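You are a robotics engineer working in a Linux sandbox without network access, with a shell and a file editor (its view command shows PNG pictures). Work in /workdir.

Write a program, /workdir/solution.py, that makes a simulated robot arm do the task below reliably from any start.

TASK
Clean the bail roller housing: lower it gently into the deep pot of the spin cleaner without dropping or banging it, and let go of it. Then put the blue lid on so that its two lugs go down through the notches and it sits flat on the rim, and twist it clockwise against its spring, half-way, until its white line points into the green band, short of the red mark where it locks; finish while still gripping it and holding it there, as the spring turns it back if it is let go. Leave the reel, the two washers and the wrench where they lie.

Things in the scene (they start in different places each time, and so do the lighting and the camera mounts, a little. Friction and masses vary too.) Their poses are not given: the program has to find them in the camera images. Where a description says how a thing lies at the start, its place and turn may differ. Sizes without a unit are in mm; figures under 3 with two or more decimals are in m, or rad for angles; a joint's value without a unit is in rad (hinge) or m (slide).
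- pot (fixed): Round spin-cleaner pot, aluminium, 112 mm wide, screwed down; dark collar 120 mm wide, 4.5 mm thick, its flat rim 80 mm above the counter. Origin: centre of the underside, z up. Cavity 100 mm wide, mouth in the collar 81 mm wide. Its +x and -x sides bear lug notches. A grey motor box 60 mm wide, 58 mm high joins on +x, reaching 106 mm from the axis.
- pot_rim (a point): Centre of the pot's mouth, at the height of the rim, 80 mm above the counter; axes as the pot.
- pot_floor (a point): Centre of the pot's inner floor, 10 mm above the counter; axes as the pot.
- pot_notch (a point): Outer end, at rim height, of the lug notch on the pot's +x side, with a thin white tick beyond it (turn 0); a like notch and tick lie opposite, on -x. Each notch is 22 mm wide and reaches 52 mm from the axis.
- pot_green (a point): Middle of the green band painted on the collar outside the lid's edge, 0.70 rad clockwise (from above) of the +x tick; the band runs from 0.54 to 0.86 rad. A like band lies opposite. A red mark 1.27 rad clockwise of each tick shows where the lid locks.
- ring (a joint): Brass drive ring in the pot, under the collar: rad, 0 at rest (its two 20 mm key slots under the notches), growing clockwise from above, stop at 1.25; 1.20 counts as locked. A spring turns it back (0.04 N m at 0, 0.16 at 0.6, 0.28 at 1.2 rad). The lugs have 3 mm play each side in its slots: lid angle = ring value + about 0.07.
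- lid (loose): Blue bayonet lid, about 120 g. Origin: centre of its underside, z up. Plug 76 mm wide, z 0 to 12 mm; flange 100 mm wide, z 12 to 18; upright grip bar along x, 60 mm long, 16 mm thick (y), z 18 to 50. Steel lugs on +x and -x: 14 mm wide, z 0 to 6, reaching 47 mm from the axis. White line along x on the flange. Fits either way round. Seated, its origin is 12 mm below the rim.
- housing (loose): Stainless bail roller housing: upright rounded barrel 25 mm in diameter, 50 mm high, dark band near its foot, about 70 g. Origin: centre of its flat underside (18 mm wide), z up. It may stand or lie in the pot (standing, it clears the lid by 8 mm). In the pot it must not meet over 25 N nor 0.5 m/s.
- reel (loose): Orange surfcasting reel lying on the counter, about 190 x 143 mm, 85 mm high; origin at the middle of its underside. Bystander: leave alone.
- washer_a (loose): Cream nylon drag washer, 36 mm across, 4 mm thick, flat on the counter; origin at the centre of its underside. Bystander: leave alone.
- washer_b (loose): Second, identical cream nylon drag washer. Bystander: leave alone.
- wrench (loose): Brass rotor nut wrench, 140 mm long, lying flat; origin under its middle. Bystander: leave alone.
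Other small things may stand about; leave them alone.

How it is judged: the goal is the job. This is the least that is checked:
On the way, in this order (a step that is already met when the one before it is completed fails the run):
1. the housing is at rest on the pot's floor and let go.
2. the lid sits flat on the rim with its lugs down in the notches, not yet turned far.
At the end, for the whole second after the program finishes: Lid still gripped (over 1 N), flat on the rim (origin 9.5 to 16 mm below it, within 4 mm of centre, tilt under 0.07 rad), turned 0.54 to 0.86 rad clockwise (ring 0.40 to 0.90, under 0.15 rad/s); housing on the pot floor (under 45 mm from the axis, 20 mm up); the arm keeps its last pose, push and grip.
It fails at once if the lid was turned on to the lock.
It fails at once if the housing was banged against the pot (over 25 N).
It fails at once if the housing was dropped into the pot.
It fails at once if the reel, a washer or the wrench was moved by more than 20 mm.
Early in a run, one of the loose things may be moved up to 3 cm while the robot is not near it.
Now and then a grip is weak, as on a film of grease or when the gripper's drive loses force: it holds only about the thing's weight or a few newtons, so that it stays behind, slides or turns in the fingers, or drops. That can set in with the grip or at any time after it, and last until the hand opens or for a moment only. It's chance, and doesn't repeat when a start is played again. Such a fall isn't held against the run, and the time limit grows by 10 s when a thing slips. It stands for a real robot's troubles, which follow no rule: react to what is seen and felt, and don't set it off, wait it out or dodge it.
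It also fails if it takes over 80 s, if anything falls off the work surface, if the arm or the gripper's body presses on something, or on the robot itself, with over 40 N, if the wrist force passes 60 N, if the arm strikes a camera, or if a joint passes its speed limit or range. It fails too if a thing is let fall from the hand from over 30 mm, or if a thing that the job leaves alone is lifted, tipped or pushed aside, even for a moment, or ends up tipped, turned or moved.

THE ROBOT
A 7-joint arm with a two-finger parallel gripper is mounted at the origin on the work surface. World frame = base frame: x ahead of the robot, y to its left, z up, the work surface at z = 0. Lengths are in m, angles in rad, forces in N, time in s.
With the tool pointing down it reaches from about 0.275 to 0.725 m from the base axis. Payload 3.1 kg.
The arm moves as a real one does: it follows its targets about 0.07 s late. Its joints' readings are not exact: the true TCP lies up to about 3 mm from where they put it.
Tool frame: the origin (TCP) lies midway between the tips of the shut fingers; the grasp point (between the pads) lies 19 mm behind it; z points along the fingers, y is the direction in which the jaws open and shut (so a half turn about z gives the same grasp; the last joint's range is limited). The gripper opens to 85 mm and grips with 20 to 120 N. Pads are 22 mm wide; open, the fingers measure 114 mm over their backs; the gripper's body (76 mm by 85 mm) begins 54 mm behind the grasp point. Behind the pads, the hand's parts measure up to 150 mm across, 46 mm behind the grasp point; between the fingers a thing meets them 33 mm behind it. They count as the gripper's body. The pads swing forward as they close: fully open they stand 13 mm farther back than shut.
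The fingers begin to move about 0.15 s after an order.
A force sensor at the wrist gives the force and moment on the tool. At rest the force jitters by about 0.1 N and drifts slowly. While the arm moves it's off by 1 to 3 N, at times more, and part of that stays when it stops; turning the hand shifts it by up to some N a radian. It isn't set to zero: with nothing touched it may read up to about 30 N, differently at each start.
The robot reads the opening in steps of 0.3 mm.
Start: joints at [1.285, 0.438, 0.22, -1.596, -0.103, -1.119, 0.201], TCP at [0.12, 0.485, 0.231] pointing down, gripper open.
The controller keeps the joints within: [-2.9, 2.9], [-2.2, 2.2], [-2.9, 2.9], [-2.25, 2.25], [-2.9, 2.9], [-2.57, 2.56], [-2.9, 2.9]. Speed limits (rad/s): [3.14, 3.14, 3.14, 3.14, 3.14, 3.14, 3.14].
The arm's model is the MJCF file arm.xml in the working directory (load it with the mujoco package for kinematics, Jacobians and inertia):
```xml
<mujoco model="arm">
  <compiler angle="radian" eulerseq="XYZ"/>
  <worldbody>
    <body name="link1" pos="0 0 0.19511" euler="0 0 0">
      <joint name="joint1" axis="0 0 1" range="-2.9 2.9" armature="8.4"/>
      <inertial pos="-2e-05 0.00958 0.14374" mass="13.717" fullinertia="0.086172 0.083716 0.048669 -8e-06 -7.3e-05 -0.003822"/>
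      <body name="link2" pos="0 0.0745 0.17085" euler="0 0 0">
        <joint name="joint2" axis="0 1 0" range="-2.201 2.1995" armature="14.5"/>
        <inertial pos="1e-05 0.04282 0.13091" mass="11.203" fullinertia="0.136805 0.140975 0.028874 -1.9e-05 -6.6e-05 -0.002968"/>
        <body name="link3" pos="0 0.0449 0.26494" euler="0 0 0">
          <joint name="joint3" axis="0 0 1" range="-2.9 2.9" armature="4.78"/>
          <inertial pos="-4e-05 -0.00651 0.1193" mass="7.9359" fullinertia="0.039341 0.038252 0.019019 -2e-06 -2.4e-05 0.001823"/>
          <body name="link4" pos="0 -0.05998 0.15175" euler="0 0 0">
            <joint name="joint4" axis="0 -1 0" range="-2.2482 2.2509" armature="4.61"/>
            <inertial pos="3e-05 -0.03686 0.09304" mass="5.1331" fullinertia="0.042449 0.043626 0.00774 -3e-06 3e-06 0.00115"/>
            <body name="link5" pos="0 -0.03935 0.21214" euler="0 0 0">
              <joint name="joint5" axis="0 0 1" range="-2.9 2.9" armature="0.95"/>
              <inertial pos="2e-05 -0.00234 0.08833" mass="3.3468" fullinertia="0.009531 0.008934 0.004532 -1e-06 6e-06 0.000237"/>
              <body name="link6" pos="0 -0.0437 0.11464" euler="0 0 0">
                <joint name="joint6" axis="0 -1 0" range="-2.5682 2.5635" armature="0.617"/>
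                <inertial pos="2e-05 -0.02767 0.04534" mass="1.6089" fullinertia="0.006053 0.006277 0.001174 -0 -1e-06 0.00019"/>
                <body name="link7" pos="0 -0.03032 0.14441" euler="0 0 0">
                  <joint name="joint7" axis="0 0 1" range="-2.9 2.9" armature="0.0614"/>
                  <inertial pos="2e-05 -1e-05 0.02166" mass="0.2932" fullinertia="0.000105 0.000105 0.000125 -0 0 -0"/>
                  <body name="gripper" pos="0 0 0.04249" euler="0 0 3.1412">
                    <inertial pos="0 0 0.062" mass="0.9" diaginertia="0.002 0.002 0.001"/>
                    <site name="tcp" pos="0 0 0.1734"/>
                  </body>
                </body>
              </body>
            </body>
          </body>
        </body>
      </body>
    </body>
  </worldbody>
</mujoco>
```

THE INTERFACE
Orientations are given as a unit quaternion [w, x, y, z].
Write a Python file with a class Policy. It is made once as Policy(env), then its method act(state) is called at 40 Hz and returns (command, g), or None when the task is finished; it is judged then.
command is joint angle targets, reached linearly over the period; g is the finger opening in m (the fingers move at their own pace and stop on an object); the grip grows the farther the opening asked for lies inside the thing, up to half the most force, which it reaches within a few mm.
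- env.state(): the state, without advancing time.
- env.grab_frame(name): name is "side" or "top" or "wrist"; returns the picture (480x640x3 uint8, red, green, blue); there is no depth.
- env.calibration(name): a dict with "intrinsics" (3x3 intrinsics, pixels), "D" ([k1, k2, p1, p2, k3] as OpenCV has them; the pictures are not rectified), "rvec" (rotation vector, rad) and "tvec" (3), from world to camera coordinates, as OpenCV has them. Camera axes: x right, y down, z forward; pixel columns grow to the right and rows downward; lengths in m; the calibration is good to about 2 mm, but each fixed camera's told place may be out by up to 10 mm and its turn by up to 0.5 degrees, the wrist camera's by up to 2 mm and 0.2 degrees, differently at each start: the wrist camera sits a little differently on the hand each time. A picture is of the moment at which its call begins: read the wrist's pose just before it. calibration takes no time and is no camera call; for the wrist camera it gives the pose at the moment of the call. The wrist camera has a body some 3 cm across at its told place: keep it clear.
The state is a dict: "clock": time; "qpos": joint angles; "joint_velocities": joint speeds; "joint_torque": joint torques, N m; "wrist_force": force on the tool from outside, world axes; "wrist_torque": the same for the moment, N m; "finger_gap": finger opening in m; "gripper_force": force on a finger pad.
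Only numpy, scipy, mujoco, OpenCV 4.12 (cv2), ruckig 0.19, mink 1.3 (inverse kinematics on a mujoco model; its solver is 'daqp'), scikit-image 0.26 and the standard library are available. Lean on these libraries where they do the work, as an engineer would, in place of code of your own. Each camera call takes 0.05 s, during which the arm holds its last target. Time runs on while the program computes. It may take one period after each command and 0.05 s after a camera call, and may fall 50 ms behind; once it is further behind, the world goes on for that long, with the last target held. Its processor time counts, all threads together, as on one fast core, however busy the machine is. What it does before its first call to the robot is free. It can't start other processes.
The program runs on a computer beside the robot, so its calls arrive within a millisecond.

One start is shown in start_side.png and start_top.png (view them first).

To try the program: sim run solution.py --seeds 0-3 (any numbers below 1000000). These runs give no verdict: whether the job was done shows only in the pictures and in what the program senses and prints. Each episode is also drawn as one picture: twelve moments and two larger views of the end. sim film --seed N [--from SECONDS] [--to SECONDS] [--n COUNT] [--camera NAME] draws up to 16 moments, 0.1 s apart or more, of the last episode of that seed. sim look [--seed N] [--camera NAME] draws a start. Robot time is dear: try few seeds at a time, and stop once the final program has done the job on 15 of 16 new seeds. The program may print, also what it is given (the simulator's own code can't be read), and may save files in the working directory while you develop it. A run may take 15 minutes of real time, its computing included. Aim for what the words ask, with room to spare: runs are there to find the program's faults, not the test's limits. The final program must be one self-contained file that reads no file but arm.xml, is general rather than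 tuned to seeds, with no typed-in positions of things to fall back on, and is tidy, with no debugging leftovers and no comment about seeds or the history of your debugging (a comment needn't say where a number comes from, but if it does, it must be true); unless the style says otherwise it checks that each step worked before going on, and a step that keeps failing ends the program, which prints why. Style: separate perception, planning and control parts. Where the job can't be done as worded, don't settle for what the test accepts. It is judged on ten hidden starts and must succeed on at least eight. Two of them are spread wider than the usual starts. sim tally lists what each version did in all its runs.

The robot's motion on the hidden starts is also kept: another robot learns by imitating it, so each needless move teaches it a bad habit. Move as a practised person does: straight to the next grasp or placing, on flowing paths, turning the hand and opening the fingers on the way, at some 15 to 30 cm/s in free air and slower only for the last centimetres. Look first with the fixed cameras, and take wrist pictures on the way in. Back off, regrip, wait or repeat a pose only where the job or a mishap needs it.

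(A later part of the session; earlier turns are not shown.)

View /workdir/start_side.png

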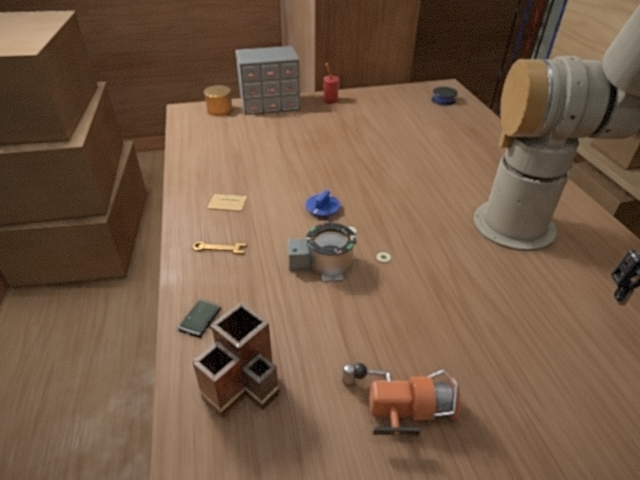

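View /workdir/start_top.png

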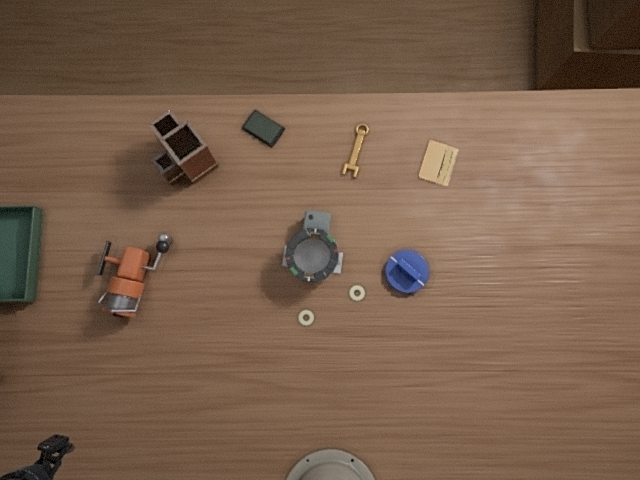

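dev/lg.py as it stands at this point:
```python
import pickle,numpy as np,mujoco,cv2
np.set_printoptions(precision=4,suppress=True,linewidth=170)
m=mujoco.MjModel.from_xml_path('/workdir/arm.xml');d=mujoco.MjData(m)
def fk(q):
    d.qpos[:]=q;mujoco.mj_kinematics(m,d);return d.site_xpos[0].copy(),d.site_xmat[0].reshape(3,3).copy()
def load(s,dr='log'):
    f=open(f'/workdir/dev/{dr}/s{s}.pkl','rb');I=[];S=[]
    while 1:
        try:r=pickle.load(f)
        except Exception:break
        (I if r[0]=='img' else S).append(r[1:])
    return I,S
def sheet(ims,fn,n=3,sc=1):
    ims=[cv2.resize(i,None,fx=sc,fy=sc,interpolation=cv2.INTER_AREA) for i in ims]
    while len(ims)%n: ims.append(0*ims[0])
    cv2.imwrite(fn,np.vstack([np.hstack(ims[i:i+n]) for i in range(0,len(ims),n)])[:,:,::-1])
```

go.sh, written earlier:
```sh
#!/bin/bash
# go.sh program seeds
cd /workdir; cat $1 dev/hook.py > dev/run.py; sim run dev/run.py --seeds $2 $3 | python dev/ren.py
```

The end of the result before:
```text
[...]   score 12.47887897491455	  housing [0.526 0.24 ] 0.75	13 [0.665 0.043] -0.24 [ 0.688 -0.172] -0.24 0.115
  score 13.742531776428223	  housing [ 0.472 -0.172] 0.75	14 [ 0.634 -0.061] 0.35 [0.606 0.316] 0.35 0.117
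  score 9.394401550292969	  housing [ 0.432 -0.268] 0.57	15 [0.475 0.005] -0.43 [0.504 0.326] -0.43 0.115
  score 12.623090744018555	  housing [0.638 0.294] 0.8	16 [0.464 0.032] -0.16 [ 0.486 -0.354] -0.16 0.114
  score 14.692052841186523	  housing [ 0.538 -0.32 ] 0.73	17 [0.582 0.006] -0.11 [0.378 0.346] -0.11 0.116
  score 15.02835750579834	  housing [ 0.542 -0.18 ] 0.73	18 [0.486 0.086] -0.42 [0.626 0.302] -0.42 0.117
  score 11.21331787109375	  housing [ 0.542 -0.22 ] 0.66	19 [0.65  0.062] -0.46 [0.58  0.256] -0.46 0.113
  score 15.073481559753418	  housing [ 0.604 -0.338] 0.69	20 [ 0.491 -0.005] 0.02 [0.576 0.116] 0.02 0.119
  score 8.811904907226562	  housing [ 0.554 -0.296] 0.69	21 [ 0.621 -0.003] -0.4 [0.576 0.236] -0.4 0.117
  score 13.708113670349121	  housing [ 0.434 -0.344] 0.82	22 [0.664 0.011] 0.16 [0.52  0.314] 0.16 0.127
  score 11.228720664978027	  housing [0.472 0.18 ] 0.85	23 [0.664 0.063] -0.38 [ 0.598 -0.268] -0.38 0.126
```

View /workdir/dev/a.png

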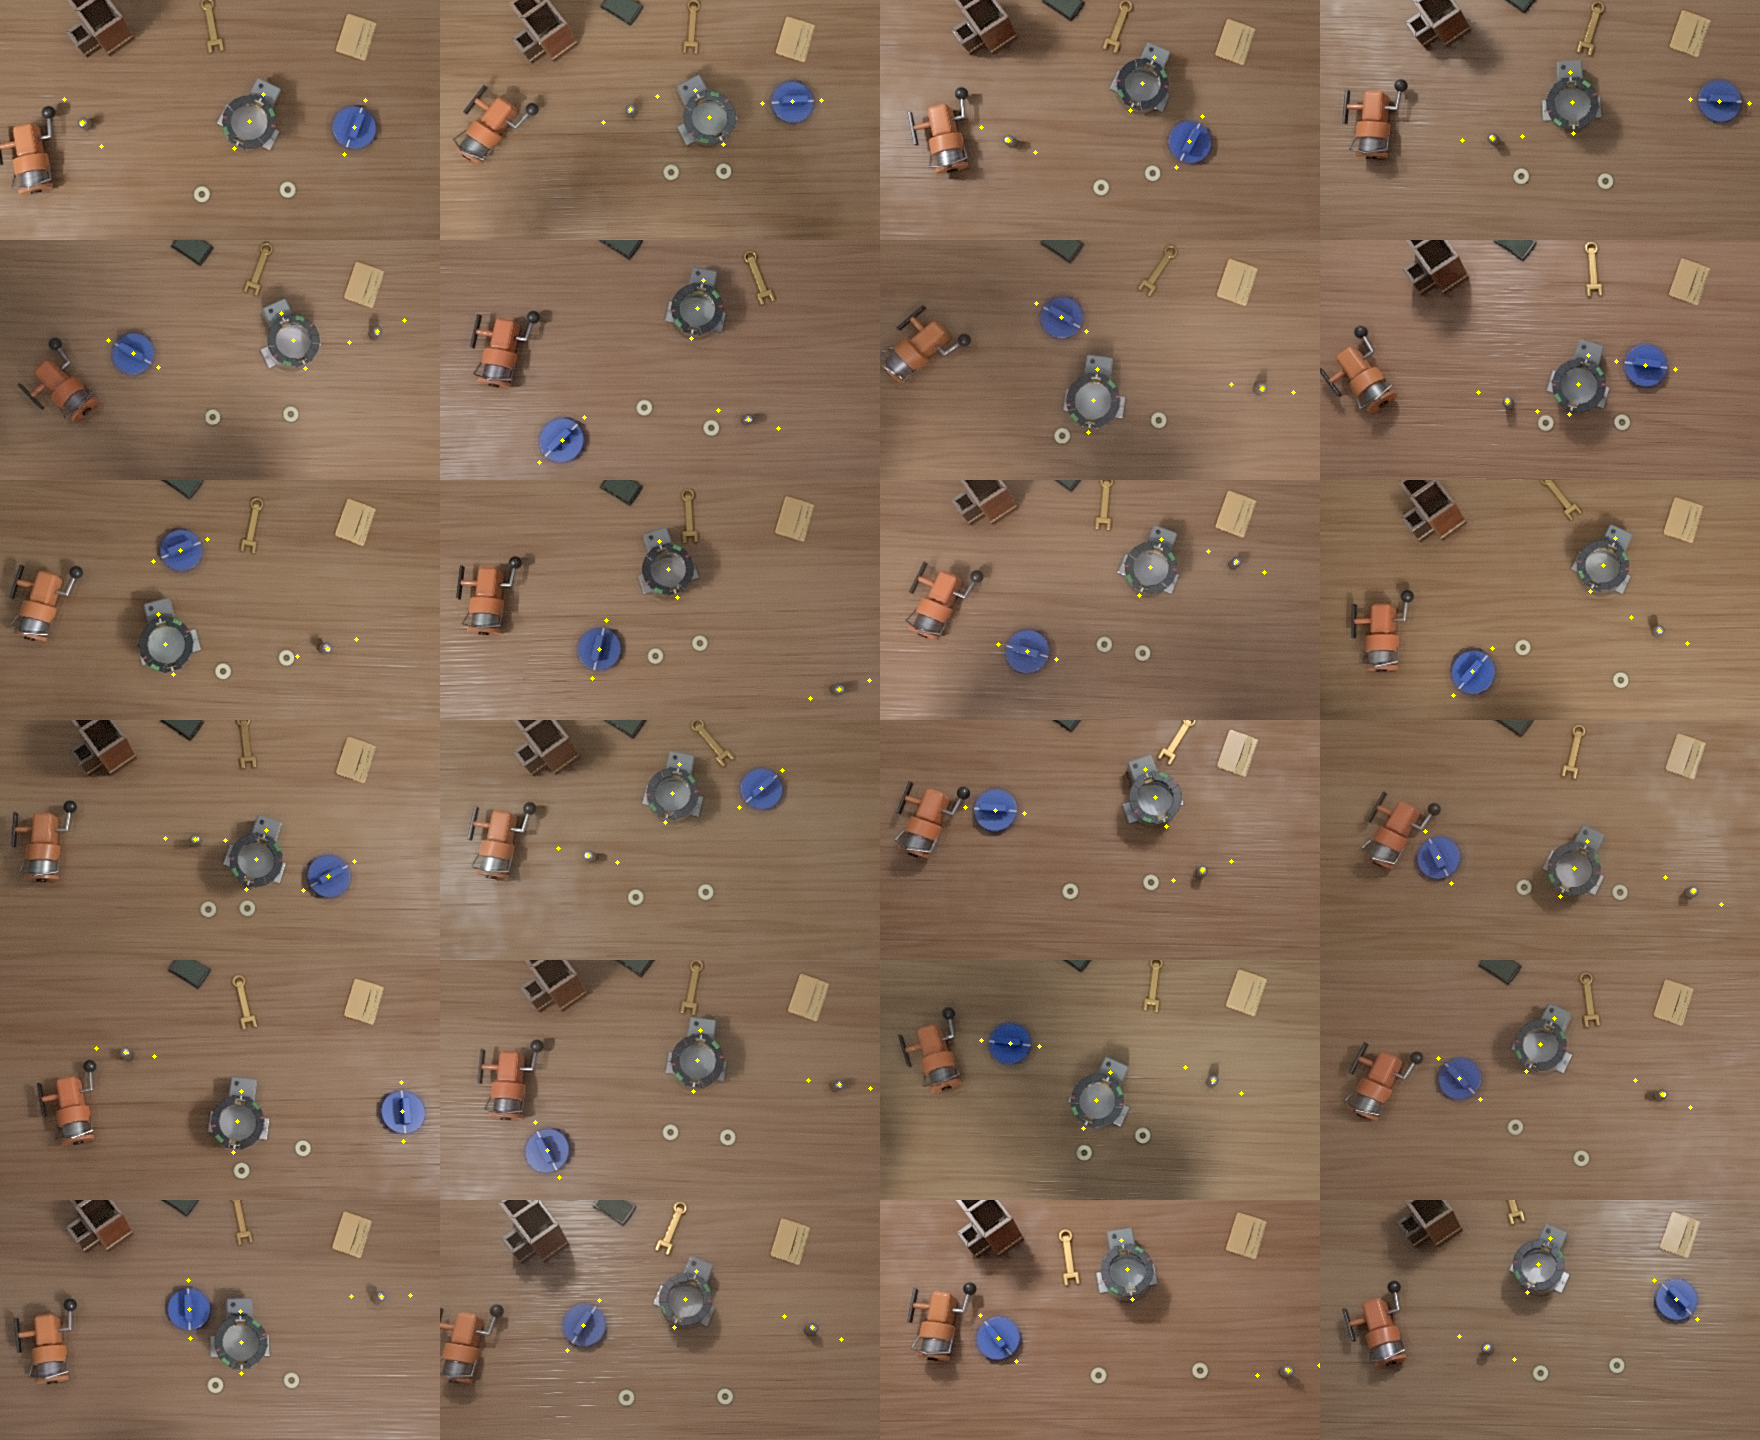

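```bash
cd /workdir; dev/go.sh solution.py 0-1; cd dev; python -c "
from lg import *
I,S=load(0);I2,S=load(1)
sheet([i[1] for i in I[1:]+I2[1:]],'a.png',4,.75)"
```

View /workdir/dev/a.png

```text
seed 0: ran (4.78 s)
  peaks (forces smoothed over 0.04 s; joint_speed as a share of its limit): {'wrist_N': 7.24, 'joint_speed': 0.32}
  printed:
    look top 0.0 Pose(xy=array([0.11858203, 0.48454056]), z=np.float64(0.22746175469933463), yaw=np.float64(1.3293594776041306))
      score 15.044238090515137
      housing [0.56  0.368] 0.69
    Pose(xy=array([ 0.554, -0.01 ]), z=0.08, yaw=-0.5036224929766775) Pose(xy=array([ 0.548, -0.258]), z=0.0, yaw=np.float64(-0.4101523742186668)) [0.55943352 0.36886474]
    look wrist 1.98 Pose(xy=array([0.54954207, 0.37235967]), z=np.float64(0.13876662996171804), yaw=np.float64(-0.851419351729938))
      housing [0.5524 0.3669] 0.78
    look wrist 2.65 Pose(xy=array([0.55353782, 0.36794477]), z=np.float64(0.08485097454108265), yaw=np.float64(-0.9032652706990838))
      housing [0.5525 0.3656] 0.8
    grasp 3.475 0.021845 48.63355034671258
    Giving up: the fingers did not close on the housing.
seed 1: ran (17.45 s)
  peaks (forces smoothed over 0.04 s; joint_speed as a share of its limit): {'wrist_N': 25.54, 'joint_speed': 0.63}
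  printed:
    look top 0.0 Pose(xy=array([0.11858205, 0.48454129]), z=np.float64(0.22745791510784144), yaw=np.float64(1.3293684963926973))
      score 13.58911418914795
      housing [0.58  0.146] 0.74
    Pose(xy=array([ 0.554, -0.035]), z=0.08, yaw=0.4637547392815624) Pose(xy=array([ 0.598, -0.238]), z=0.0, yaw=np.float64(-1.5446163880149815)) [0.58041099 0.1458331 ]
    look wrist 2.3 Pose(xy=array([0.57190952, 0.15224752]), z=np.float64(0.14171056261104414), yaw=np.float64(0.4795914657450706))
      housing [0.5894 0.1318] 0.89
    look wrist 3.12 Pose(xy=array([0.58954726, 0.13146091]), z=np.float64(0.08215493182342476), yaw=np.float64(0.4639298189810641))
      housing [0.5899 0.1316] 0.9
    grasp 3.95 0.022102 50.90236654425098
    look wrist 3.95 Pose(xy=array([0.58909374, 0.13176171]), z=np.float64(0.03210716236180214), yaw=np.float64(0.46439264121996215))
    look wrist 5.53 Pose(xy=array([ 0.55652039, -0.02793836]), z=np.float64(0.16961807989094646), yaw=np.float64(0.45659340980491425))
      pot 4 [ 0.5583 -0.0528] 0.0797 0.449
    touch 7.125 True 0.0044 [0.3 0.1 1.5]
    look wrist 7.72 Pose(xy=array([ 0.55400801, -0.05327115]), z=np.float64(0.06637460194642017), yaw=np.float64(0.4500530108515557))
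    look wrist 8.93 Pose(xy=array([ 0.59371651, -0.22955808]), z=np.float64(0.14723234569852373), yaw=np.float64(1.5337688831015326))
      lid [ 6.035e-01 -2.597e-01 -1.000e-04] 1.597 86 30 0.99
    look wrist 9.9 Pose(xy=array([ 0.60368942, -0.26003931]), z=np.float64(0.08264894820453705), yaw=np.float64(1.5979283354303968))
      lid [ 0.6035 -0.2596 -0.    ] 1.597 90 31 0.98
    grasp 10.8 0.014906 59.38591003417969
    look wrist 10.8 Pose(xy=array([ 0.60375912, -0.25936454]), z=np.float64(0.026417056566317737), yaw=np.float64(1.59748537242643))
      lid [ 6.025e-01 -2.601e-01  3.000e-04] 1.597 93 20 0.9
    Pose(xy=array([-0.00071881,  0.00125072]), z=np.float64(-0.026136428949789892), yaw=np.float64(-0.0005091068516183128))
    look wrist 12.5 Pose(xy=array([ 0.56731576, -0.0702422 ]), z=np.float64(0.1650538916178104), yaw=np.float64(0.5209989297406374))
      lid [ 0.5663 -0.0685  0.14  ] 0.506 102 15 0.66
    Pose(xy=array([-2.31469946e-05,  2.06341294e-03]), z=np.float64(-0.025033253924999943), yaw=np.float64(-0.014853446662281833))
    err [-0.00106657 -0.00294567]
    touch 14.2 True 0.0014 [-1.8  3.2 24.8]
    look wrist 14.2 Pose(xy=array([ 0.55923208, -0.05451285]), z=np.float64(0.09411745941278352), yaw=np.float64(0.464388983922043))
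    look wrist 16.1 Pose(xy=array([ 0.55989856, -0.05421436]), z=np.float64(0.09408244591372483), yaw=np.float64(-0.23098141016897555))
      lid [ 0.5625 -0.0534  0.0731] -0.209 88 19 0.72
    Pose(xy=array([0.00237843, 0.00142436]), z=np.float64(-0.021024568725869358), yaw=np.float64(0.02154189992965616))
seed 0 drawn, picture: /workdir/pics/film_30_0.png
seed 1 drawn, picture: /workdir/pics/film_30_1.png
2 run
```

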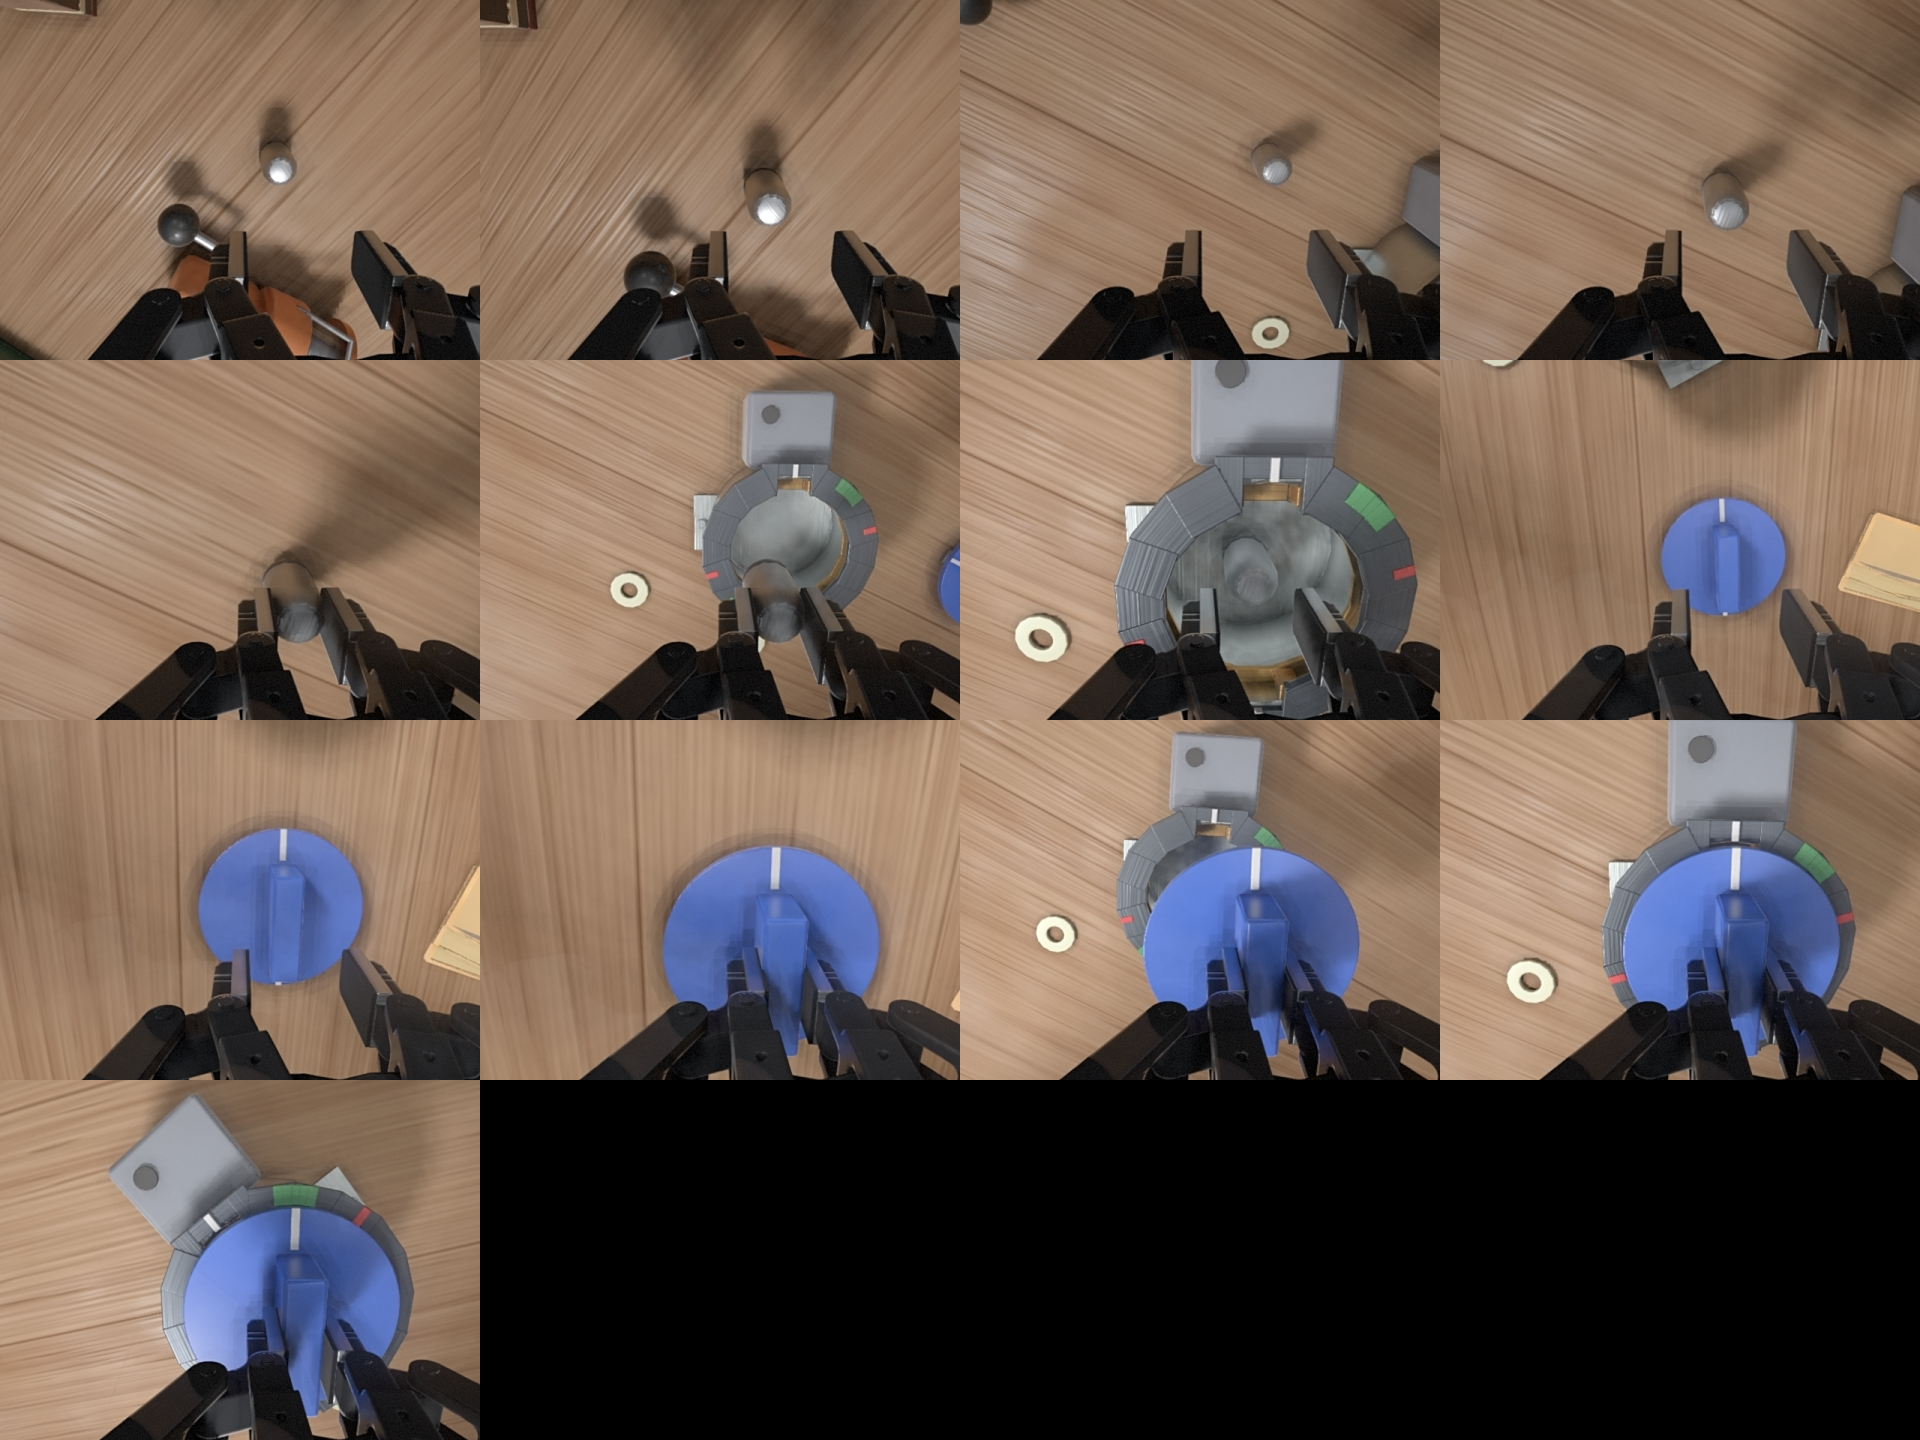

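```bash
cd /workdir/dev; cat > tr.py <<'E'
import sys
from lg import *
I,S=load(int(sys.argv[1]));k=int(sys.argv[2]);T=list(map(float,sys.argv[3:]))
for st,r in S[::k]:
    if r and any(a<=st['clock']<=b for a,b in zip(T[::2],T[1::2])):
        c=fk(r[0]);p=fk(st['qpos']);print('%.2f'%st['clock'],(c[0]*1e3).round(1),'%.2f'%np.arctan2(c[1][1,0],c[1][0,0]),((p[0]-c[0])*1e3).round(1),st['wrist_force'].round(1),st['wrist_torque'].round(2),'%.1f %.1f %.0f'%(r[1]*1e3,st['finger_gap']*1e3,st['gripper_force']))
E
python tr.py 1 2 3.3 4.3 5.5 7.7 12.4 16.2
```

```text
3.30 [589.6 131.6  56.7] 0.46 [ 0.9  0.3 12. ] [ -1.6 -11.5  -2.9] [-0.08  0.01 -0.18] 46.0 46.0 0
3.35 [589.6 131.6  50.7] 0.46 [ 2.   0.6 12.4] [ -2.1 -12.   -4.4] [-0.08  0.03 -0.18] 46.0 46.0 0
3.40 [589.6 131.6  44.8] 0.46 [ 1.1  0.8 11.3] [ -2.1 -11.8  -4.8] [-0.07  0.09 -0.18] 46.0 46.0 0
3.45 [589.6 131.6  39.6] 0.46 [0.3 0.7 9.8] [ -2.3 -11.4  -4.5] [-0.08  0.09 -0.19] 46.0 46.0 0
3.50 [589.6 131.6  35.7] 0.46 [-0.4  0.6  7.1] [ -2.4 -11.5  -5.7] [-0.09  0.09 -0.18] 46.0 46.0 0
3.55 [589.6 131.6  33.7] 0.46 [-1.   0.6  3.5] [ -2.3 -11.3  -6. ] [-0.09  0.09 -0.18] 46.0 46.0 0
3.60 [589.6 131.6  33.1] 0.46 [-1.5  0.6  0.2] [ -2.2 -11.6  -6.4] [-0.08  0.09 -0.18] 46.0 46.0 0
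3.65 [589.6 131.6  33. ] 0.46 [-1.6  0.6 -1.6] [ -2.5 -11.6  -6.2] [-0.09  0.1  -0.18] 15.0 46.0 0
3.70 [589.6 131.6  33. ] 0.46 [-1.1  0.6 -1.5] [ -2.4 -11.7  -5.6] [-0.09  0.09 -0.19] 15.0 46.0 0
3.75 [589.6 131.6  33. ] 0.46 [-0.5  0.7 -0.9] [ -1.5 -11.4  -4.4] [-0.08  0.05 -0.18] 15.0 46.0 0
3.80 [589.6 131.6  33. ] 0.46 [-0.9  0.7 -1.3] [ -2.1 -11.4  -5.3] [-0.08  0.09 -0.17] 15.0 43.7 0
3.85 [589.6 131.6  33. ] 0.46 [-1.1  0.6 -1.5] [ -2.4 -11.3  -5.7] [-0.09  0.11 -0.18] 15.0 36.5 0
3.90 [589.6 131.6  33. ] 0.46 [-0.6  0.5 -1.1] [ -2.  -12.   -4.5] [-0.14  0.04 -0.18] 15.0 29.0 0
3.95 [589.6 131.6  33. ] 0.46 [-0.5  0.2 -0.9] [-5.5 -9.8 13.8] [ 0.52  0.61 -0.16] 15.0 22.1 51
4.05 [589.6 131.6  33.4] 0.46 [-0.2 -0.1 -1.2] [ -3.  -10.2   3.4] [ 0.2   0.17 -0.18] 15.0 21.6 60
4.10 [589.6 131.6  35. ] 0.46 [-0.1 -0.1 -2.7] [ -2.7 -10.6   3.4] [ 0.09  0.17 -0.18] 15.0 21.6 60
4.15 [589.6 131.6  38.3] 0.46 [-0.1 -0.1 -6. ] [ -2.6 -10.4   2.3] [ 0.18  0.17 -0.18] 15.0 21.6 60
4.20 [589.6 131.6  43.6] 0.46 [ -0.4  -0.1 -11.2] [ -2.  -11.4  -6.4] [-0.07  0.04 -0.19] 15.0 21.6 59
4.25 [589.6 131.6  51. ] 0.46 [ -1.5  -0.9 -16.6] [ -2.1 -11.7  -7.8] [-0.06  0.06 -0.18] 15.0 21.6 59
4.30 [589.6 131.6  60.2] 0.46 [ -3.1  -1.9 -20.5] [ -2.2 -11.8  -7. ] [-0.12  0.12 -0.18] 15.0 21.6 59
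5.50 [555.  -30.3 160. ] 0.46 [ 1.9  5.3 11.4] [ -2.5 -13.1  -4.6] [-0.19  0.1  -0.18] 15.0 21.6 59
5.60 [554.5 -33.2 154. ] 0.46 [ 0.6 -0.4 10.3] [ -2.4 -13.   -6.1] [-0.25  0.07 -0.18] 15.0 21.6 59
5.65 [554.6 -34.8 148.2] 0.46 [-0.4  1.2 13.1] [ -3.6 -11.9  -5.8] [-0.11  0.24 -0.19] 15.0 21.6 59
5.70 [554.9 -35.6 143.3] 0.46 [ 1.2  2.7 14.1] [ -1.7 -10.4  -4.2] [ 0.04  0.01 -0.18] 15.0 21.6 59
5.75 [555.3 -36.2 140. ] 0.46 [ 0.9  1.5 10.7] [ -1.7 -11.   -5.7] [-0.11  0.04 -0.18] 15.0 21.6 59
5.80 [555.7 -37.  138.4] 0.46 [-0.9  1.   5.3] [ -2.4 -12.3  -6.9] [-0.15  0.11 -0.18] 15.0 21.6 59
5.85 [556.  -38.6 138. ] 0.46 [-2.2  2.6  0.9] [ -2.7 -11.3  -7.1] [-0.07  0.11 -0.19] 15.0 21.6 59
5.90 [556.4 -41.2 138. ] 0.46 [-2.4  4.7 -1.2] [ -2.3 -10.7  -6.6] [-0.03  0.06 -0.18] 15.0 21.6 59
5.95 [556.7 -44.3 138. ] 0.45 [-2.8  6.  -1.6] [ -2.8 -11.   -5.9] [-0.05  0.09 -0.18] 15.0 21.6 59
6.00 [557.1 -47.4 138. ] 0.45 [-3.1  6.6 -1.4] [ -3.3 -11.5  -5.6] [-0.04  0.13 -0.18] 15.0 21.6 59
6.05 [557.4 -50.2 137.6] 0.45 [-2.5  5.9 -0.5] [ -2.3 -11.6  -5.4] [-0.06  0.11 -0.18] 15.0 21.6 59
6.10 [557.8 -51.9 136. ] 0.45 [-1.2  3.7  1.6] [ -2.4 -11.5  -5.3] [-0.11  0.08 -0.18] 15.0 21.6 59
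6.15 [558.1 -52.6 132.7] 0.45 [-0.3  1.   5. ] [ -1.9 -11.9  -5.1] [-0.13  0.05 -0.18] 15.0 21.6 59
6.20 [558.3 -52.8 127.8] 0.45 [-0.5 -1.2  8.7] [ -2.5 -11.9  -4.3] [-0.15  0.08 -0.18] 15.0 21.6 59
6.25 [558.3 -52.8 122. ] 0.45 [-0.1 -2.  11.4] [ -3.9 -11.8  -4.7] [-0.15  0.23 -0.18] 15.0 21.6 59
6.30 [558.3 -52.8 116. ] 0.45 [ 2.7 -1.6 12.9] [ -1.  -11.8  -4.9] [-0.1  -0.03 -0.18] 15.0 21.6 59
6.35 [558.3 -52.8 110. ] 0.45 [ 3.2 -0.8 12.8] [ -2.  -11.5  -5.3] [-0.07  0.03 -0.19] 15.0 21.6 59
6.40 [558.3 -52.8 104. ] 0.45 [ 1.7 -0.5 11.4] [ -2.4 -10.8  -5.4] [-0.07  0.09 -0.18] 15.0 21.6 59
6.45 [558.3 -52.8  98. ] 0.45 [ 0.2 -0.5 10.3] [ -2.4 -11.8  -6.3] [-0.1   0.12 -0.18] 15.0 21.6 59
6.50 [558.3 -52.8  92. ] 0.45 [-0.2 -0.3  9.9] [ -2.4 -11.9  -5.9] [-0.09  0.11 -0.18] 15.0 21.6 59
6.55 [558.3 -52.8  86. ] 0.45 [-0.1 -0.1 10. ] [ -2.4 -10.8  -5.4] [-0.07  0.09 -0.18] 15.0 21.6 59
6.60 [558.3 -52.8  80. ] 0.45 [ 0.2 -0.2 10.2] [ -2.3 -11.5  -5.8] [-0.09  0.09 -0.18] 15.0 21.6 59
6.65 [558.3 -52.8  74. ] 0.45 [ 0.3 -0.1 10.3] [ -2.3 -11.9  -5.5] [-0.09  0.09 -0.18] 15.0 21.6 59
6.70 [558.3 -52.8  68. ] 0.45 [ 0.3  0.  10.4] [ -3.1 -12.4  -5.3] [-0.08  0.09 -0.19] 15.0 21.6 59
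6.75 [558.3 -52.8  62. ] 0.45 [ 0.2  0.2 10.3] [ -2.1 -11.6  -5.4] [-0.08  0.09 -0.18] 15.0 21.6 59
6.80 [558.3 -52.8  56.4] 0.45 [ 0.2  0.2 10. ] [ -2.6 -11.3  -6.2] [-0.09  0.09 -0.18] 15.0 21.6 59
6.85 [558.3 -52.8  51.8] 0.45 [0.1 0.3 8.6] [ -2.3 -11.3  -6.1] [-0.09  0.08 -0.18] 15.0 21.6 59
6.90 [558.3 -52.8  49. ] 0.45 [-0.1  0.5  5.7] [ -2.2 -11.6  -6.3] [-0.08  0.07 -0.19] 15.0 21.6 59
6.95 [558.3 -52.8  47.7] 0.45 [-0.7  0.6  2.2] [ -2.8 -11.3  -6.3] [-0.08  0.08 -0.18] 15.0 21.6 59
7.00 [558.3 -52.8  47.1] 0.45 [-1.2  0.6 -0.2] [ -2.5 -11.6  -6.6] [-0.08  0.1  -0.18] 15.0 21.6 59
7.05 [558.3 -52.8  46.7] 0.45 [-1.1  0.6 -0.8] [ -2.3 -11.7  -6.4] [-0.09  0.1  -0.19] 15.0 21.6 59
7.10 [558.3 -52.8  46.3] 0.45 [-0.3  0.6 -0. ] [ -2.4 -11.6  -5.4] [-0.08  0.08 -0.18] 15.0 21.6 59
7.15 [558.3 -52.8  46.5] 0.45 [ 0.2  0.5 -0. ] [ -2.2 -11.6  -5.1] [-0.08  0.05 -0.18] 34.0 21.6 59
7.20 [558.3 -52.8  46.5] 0.45 [ 0.   0.5 -0.3] [ -2.7 -11.6  -5.9] [-0.09  0.1  -0.19] 34.0 21.6 59
7.25 [558.3 -52.8  46.5] 0.45 [ 0.1  0.5 -0.2] [ -2.7 -11.7  -5.7] [-0.09  0.1  -0.19] 34.0 21.6 59
7.30 [558.3 -52.8  46.5] 0.45 [ 0.3  0.5 -0.1] [ -2.4 -11.8  -5.3] [-0.08  0.07 -0.19] 34.0 23.9 6
7.35 [558.3 -52.8  46.5] 0.45 [ 0.1  0.5 -0.2] [ -2.7 -11.8  -4.8] [-0.08  0.09 -0.18] 34.0 31.1 0
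7.40 [558.3 -52.8  46.9] 0.45 [ 0.2  0.4 -0.6] [ -2.4 -11.6  -4.8] [-0.08  0.08 -0.19] 34.0 33.9 0
7.45 [558.3 -52.8  48.4] 0.45 [ 0.2  0.2 -2. ] [ -2.4 -11.7  -4.6] [-0.1   0.08 -0.18] 34.0 33.9 0
7.50 [558.3 -52.8  51.8] 0.45 [ 0.1 -0.  -5.5] [ -2.7 -11.6  -4.8] [-0.09  0.09 -0.19] 34.0 33.9 0
7.55 [558.3 -52.8  57.1] 0.45 [  0.   -0.  -10.7] [ -1.8 -11.6  -5.6] [-0.08  0.01 -0.18] 34.0 33.9 0
7.60 [558.3 -52.8  64.4] 0.45 [ -1.9  -0.4 -16.2] [ -2.1 -11.6  -6.7] [-0.09  0.07 -0.19] 34.0 33.9 0
7.65 [558.3 -52.8  73.6] 0.45 [ -4.4  -0.6 -20.5] [ -3.3 -12.2  -6.3] [-0.09  0.15 -0.19] 34.0 33.9 0
7.70 [558.3 -52.8  84.1] 0.45 [ -4.8  -0.5 -22.8] [ -3.  -11.9  -5.9] [-0.08  0.12 -0.18] 34.0 33.9 0
12.40 [566.4 -66.8 161.7] 0.53 [  3.7 -19.7   7.7] [ -1.3 -11.   -5.2] [ 0.02  0.09 -0.18] 6.0 14.9 59
12.45 [564.4 -61.1 156.8] 0.50 [  4.3 -16.5  11.4] [ -1.5 -10.7  -5.2] [-0.    0.09 -0.18] 6.0 14.9 59
12.50 [562.4 -57.2 151. ] 0.47 [  4.9 -13.1  14.1] [ -2.4 -10.8  -4.4] [-0.02  0.07 -0.18] 6.0 14.9 59
12.60 [560.7 -54.9 145. ] 0.46 [ 1.4 -5.9 11.1] [-4.3 -8.8 -8.2] [ 0.17  0.32 -0.18] 6.0 14.9 59
12.65 [559.7 -54.  139. ] 0.45 [ 2.9 -7.2 15.9] [ -2.2 -12.6  -4.7] [-0.21  0.1  -0.19] 6.0 14.9 59
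12.70 [559.4 -53.9 133. ] 0.45 [ 4.1 -6.1 18.8] [ -1.9 -12.5  -3.7] [-0.16  0.01 -0.19] 6.0 14.9 59
12.75 [559.3 -54.2 127. ] 0.46 [ 3.  -3.5 18.6] [ -2.9 -10.5  -5.9] [ 0.08  0.11 -0.18] 6.0 14.9 59
12.80 [559.3 -54.4 121.3] 0.46 [ 1.8 -3.5 17.9] [ -2.9 -11.2  -6.2] [-0.03  0.18 -0.19] 6.0 14.9 59
12.85 [559.2 -54.6 116.5] 0.46 [ 1.8 -4.4 15.8] [ -2.1 -12.5  -5.9] [-0.19  0.09 -0.18] 6.0 14.9 59
12.90 [559.2 -54.6 113.3] 0.46 [ 1.4 -3.8 11.5] [ -1.  -11.4  -6.9] [-0.09  0.06 -0.18] 6.0 14.9 59
12.95 [559.2 -54.6 111.6] 0.46 [ 0.4 -2.9  6.5] [ -1.9 -10.6  -7. ] [-0.01  0.07 -0.18] 6.0 14.9 59
13.00 [559.2 -54.6 110.8] 0.46 [-0.8 -3.2  3. ] [ -2.7 -12.5  -7.3] [-0.12  0.13 -0.19] 6.0 14.9 59
13.05 [559.2 -54.6 110. ] 0.46 [-1.1 -2.9  1.6] [ -2.9 -11.8  -7.2] [-0.11  0.13 -0.19] 6.0 14.9 59
13.10 [559.2 -54.6 109.3] 0.46 [-0.4 -2.3  1.8] [ -2.4 -11.2  -6.6] [-0.07  0.09 -0.18] 6.0 14.9 59
13.15 [559.2 -54.6 108.5] 0.46 [ 0.5 -1.9  2.5] [ -2.2 -11.4  -6.1] [-0.08  0.07 -0.18] 6.0 14.9 59
13.20 [559.2 -54.6 107.8] 0.46 [ 0.8 -1.7  2.9] [ -2.3 -11.7  -6. ] [-0.1   0.08 -0.18] 6.0 14.9 59
13.25 [559.2 -54.6 107. ] 0.46 [ 0.7 -1.5  2.8] [ -2.  -11.3  -6.2] [-0.07  0.08 -0.18] 6.0 14.9 59
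13.30 [559.2 -54.6 106.3] 0.46 [ 0.4 -1.2  2.5] [ -2.2 -11.3  -6.2] [-0.09  0.09 -0.18] 6.0 14.9 59
13.35 [559.2 -54.6 105.5] 0.46 [ 0.2 -0.9  2.1] [ -2.  -11.6  -6.4] [-0.09  0.09 -0.19] 6.0 14.9 59
13.40 [559.2 -54.6 104.8] 0.46 [ 0.1 -0.6  1.8] [ -2.2 -11.7  -6.3] [-0.08  0.09 -0.18] 6.0 14.9 59
13.45 [559.2 -54.6 104. ] 0.46 [ 0.1 -0.3  1.7] [ -2.2 -11.7  -6.3] [-0.07  0.09 -0.19] 6.0 14.9 59
13.50 [559.2 -54.6 103.3] 0.46 [ 0.1 -0.3  1.6] [ -2.3 -11.4  -6.2] [-0.08  0.08 -0.18] 6.0 14.9 59
13.55 [559.2 -54.6 102.5] 0.46 [ 0.1 -0.2  1.5] [ -2.1 -11.4  -6.3] [-0.08  0.09 -0.18] 6.0 14.9 59
13.60 [559.2 -54.6 101.8] 0.46 [ 0.1 -0.2  1.5] [ -2.2 -11.7  -6.4] [-0.08  0.09 -0.19] 6.0 14.9 59
13.65 [559.2 -54.6 101. ] 0.46 [ 0.  -0.1  1.4] [ -2.  -11.6  -6.6] [-0.08  0.08 -0.18] 6.0 14.9 59
13.70 [559.2 -54.6 100.3] 0.46 [ 0.  -0.1  1.4] [ -2.3 -11.6  -6.7] [-0.08  0.09 -0.18] 6.0 14.9 59
13.75 [559.2 -54.6  99.5] 0.46 [ 0.  -0.   1.4] [ -2.1 -11.5  -6.4] [-0.09  0.09 -0.18] 6.0 14.9 59
13.80 [559.2 -54.6  98.8] 0.46 [ 0.  -0.   1.4] [ -2.1 -11.7  -6.6] [-0.09  0.09 -0.19] 6.0 14.9 59
13.85 [559.2 -54.6  98. ] 0.46 [0.  0.  1.3] [ -2.1 -11.4  -6.8] [-0.08  0.09 -0.18] 6.0 14.9 59
13.90 [559.2 -54.6  97.3] 0.46 [0.  0.  1.3] [ -2.2 -11.4  -6.6] [-0.09  0.09 -0.18] 6.0 14.9 59
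13.95 [559.2 -54.6  96.5] 0.46 [0.  0.1 1.3] [ -2.4 -11.4  -6.6] [-0.09  0.09 -0.18] 6.0 14.9 59
14.00 [559.2 -54.6  95.8] 0.46 [0.  0.1 1.3] [ -2.2 -11.6  -6.5] [-0.09  0.09 -0.19] 6.0 14.9 59
14.05 [559.2 -54.6  95. ] 0.46 [0.  0.1 1.3] [ -2.2 -11.6  -6.4] [-0.09  0.08 -0.18] 6.0 14.9 59
14.10 [559.2 -54.6  94.3] 0.46 [0.  0.1 1.3] [ -2.4 -11.4  -6.4] [-0.08  0.09 -0.18] 6.0 14.9 59
14.15 [559.2 -54.6  93.5] 0.46 [0.  0.1 1.3] [ -2.  -11.6  -6.3] [-0.08  0.09 -0.19] 6.0 14.9 59
14.20 [559.2 -54.6  94.1] 0.46 [0.  0.1 0. ] [-3.7 -8.4 17.7] [ 0.68  0.34 -0.18] 6.0 14.9 63
14.30 [559.1 -54.6  94.1] 0.46 [0.6 0.  0. ] [ -4.6 -10.    8.4] [ 0.31  0.6  -0.18] 6.0 14.9 61
14.35 [559.1 -54.6  94.1] 0.46 [0.7 0.  0. ] [-4.5 -9.7  8. ] [ 0.37  0.57 -0.16] 6.0 14.9 61
14.40 [559.  -54.6  94.1] 0.44 [0.8 0.  0. ] [ -4.1 -10.3   7.6] [ 0.25  0.5  -0.09] 6.0 14.9 61
14.45 [559.  -54.6  94.1] 0.42 [ 1.  -0.1  0. ] [ -3.5 -10.5   6.5] [ 0.2   0.32 -0.08] 6.0 14.9 61
14.50 [558.9 -54.7  94.1] 0.39 [ 1.1 -0.1  0. ] [ -2.8 -10.9   5.3] [ 0.08  0.19 -0.08] 6.0 14.9 61
14.55 [558.9 -54.7  94.1] 0.35 [ 1.2 -0.1  0. ] [ -2.7 -11.2   5.4] [ 0.05  0.16 -0.09] 6.0 14.9 61
14.60 [558.8 -54.7  94.1] 0.32 [1.2 0.  0. ] [ -3.  -10.3   6.1] [ 0.19  0.25 -0.01] 6.0 14.9 61
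14.65 [558.8 -54.7  94.1] 0.28 [1.2 0.1 0. ] [ -3.6 -10.2   6.7] [ 0.28  0.3  -0.  ] 6.0 14.9 61
14.70 [558.7 -54.7  94.1] 0.25 [1.3 0.1 0. ] [-3.4 -9.7  7. ] [0.33 0.27 0.01] 6.0 14.9 61
14.75 [558.6 -54.7  94.1] 0.21 [1.3 0.1 0. ] [-3.2 -9.7  7.7] [0.36 0.19 0.02] 6.0 14.9 61
14.80 [558.6 -54.7  94.1] 0.18 [ 1.3  0.2 -0. ] [-3.3 -9.3  9.1] [0.39 0.17 0.04] 6.0 14.9 62
14.85 [558.5 -54.7  94.1] 0.14 [ 1.3  0.2 -0. ] [-3.8 -8.8 10.2] [0.43 0.17 0.05] 6.0 14.9 62
14.90 [558.5 -54.7  94.1] 0.11 [1.3 0.2 0. ] [-3.9 -8.9 10.5] [0.47 0.18 0.06] 6.0 14.9 62
14.95 [558.4 -54.7  94.1] 0.07 [ 1.3  0.3 -0. ] [-4.4 -8.8 11. ] [0.5  0.18 0.08] 6.0 14.9 62
15.00 [558.4 -54.7  94.1] 0.04 [ 1.4  0.3 -0. ] [-4.  -8.7 12.3] [0.53 0.18 0.08] 6.0 14.9 62
15.05 [558.3 -54.7  94.1] 0.00 [ 1.4  0.3 -0. ] [-4.6 -7.8 12.8] [0.57 0.18 0.1 ] 6.0 14.9 62
15.10 [558.3 -54.7  94.1] -0.03 [ 1.4  0.3 -0. ] [-4.8 -8.2 13.7] [0.6  0.18 0.1 ] 6.0 14.9 62
15.15 [558.2 -54.7  94.1] -0.07 [ 1.4  0.4 -0. ] [-4.8 -7.7 14. ] [0.64 0.17 0.12] 6.0 14.9 62
15.20 [558.2 -54.7  94.1] -0.10 [ 1.5  0.4 -0. ] [-5.4 -7.3 14.7] [0.67 0.28 0.14] 6.0 14.9 62
15.25 [558.1 -54.8  94.1] -0.14 [ 1.6  0.4 -0. ] [-5.2 -6.7 15.7] [0.71 0.26 0.16] 6.0 14.9 63
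15.30 [558.1 -54.8  94.1] -0.17 [ 1.7  0.5 -0. ] [-5.4 -6.2 16. ] [0.72 0.22 0.17] 6.0 14.9 63
15.35 [558.  -54.8  94.1] -0.20 [ 1.8  0.5 -0. ] [-4.8 -6.5 17. ] [0.75 0.19 0.17] 6.0 14.9 63
15.40 [557.9 -54.8  94.1] -0.22 [ 1.9  0.5 -0. ] [-4.9 -6.  17.6] [0.78 0.17 0.19] 6.0 14.9 63
15.45 [557.9 -54.8  94.1] -0.23 [ 2.   0.6 -0. ] [-5.2 -6.  18.2] [0.79 0.15 0.19] 6.0 14.9 63
15.50 [557.8 -54.8  94.1] -0.23 [ 2.   0.6 -0. ] [-4.8 -5.8 18.5] [0.8  0.15 0.2 ] 6.0 14.9 63
15.55 [557.8 -54.8  94.1] -0.24 [ 2.1  0.6 -0. ] [-5.1 -5.6 19.1] [0.81 0.14 0.2 ] 6.0 14.9 63
15.60 [557.8 -54.8  94.1] -0.24 [ 2.1  0.6 -0. ] [-5.1 -5.7 19.7] [0.81 0.13 0.21] 6.0 14.9 63
15.65 [557.8 -54.8  94.1] -0.24 [ 2.1  0.6 -0. ] [-5.  -5.7 20. ] [0.83 0.12 0.24] 6.0 14.9 63
15.70 [557.8 -54.8  94.1] -0.24 [ 2.1  0.6 -0. ] [-5.1 -5.8 20.1] [0.82 0.13 0.23] 6.0 14.9 63
15.75 [557.8 -54.8  94.1] -0.24 [ 2.1  0.6 -0. ] [-5.2 -5.6 20.1] [0.82 0.13 0.24] 6.0 14.9 63
15.80 [557.8 -54.8  94.1] -0.24 [ 2.1  0.6 -0. ] [-5.  -5.6 20.2] [0.83 0.14 0.25] 6.0 14.9 63
15.85 [557.8 -54.8  94.1] -0.24 [ 2.1  0.6 -0. ] [-5.  -5.6 20.3] [0.83 0.14 0.24] 6.0 14.9 63
15.90 [557.8 -54.8  94.1] -0.24 [ 2.1  0.6 -0. ] [-5.  -5.7 20.2] [0.83 0.13 0.25] 6.0 14.9 63
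15.95 [557.8 -54.8  94.1] -0.24 [ 2.1  0.6 -0. ] [-5.1 -5.7 20.2] [0.82 0.13 0.24] 6.0 14.9 63
16.00 [557.8 -54.8  94.1] -0.24 [ 2.1  0.6 -0. ] [-5.1 -5.7 20.2] [0.82 0.14 0.24] 6.0 14.9 63
16.05 [557.8 -54.8  94.1] -0.24 [ 2.1  0.6 -0. ] [-5.1 -5.6 20.2] [0.82 0.14 0.24] 6.0 14.9 63
```

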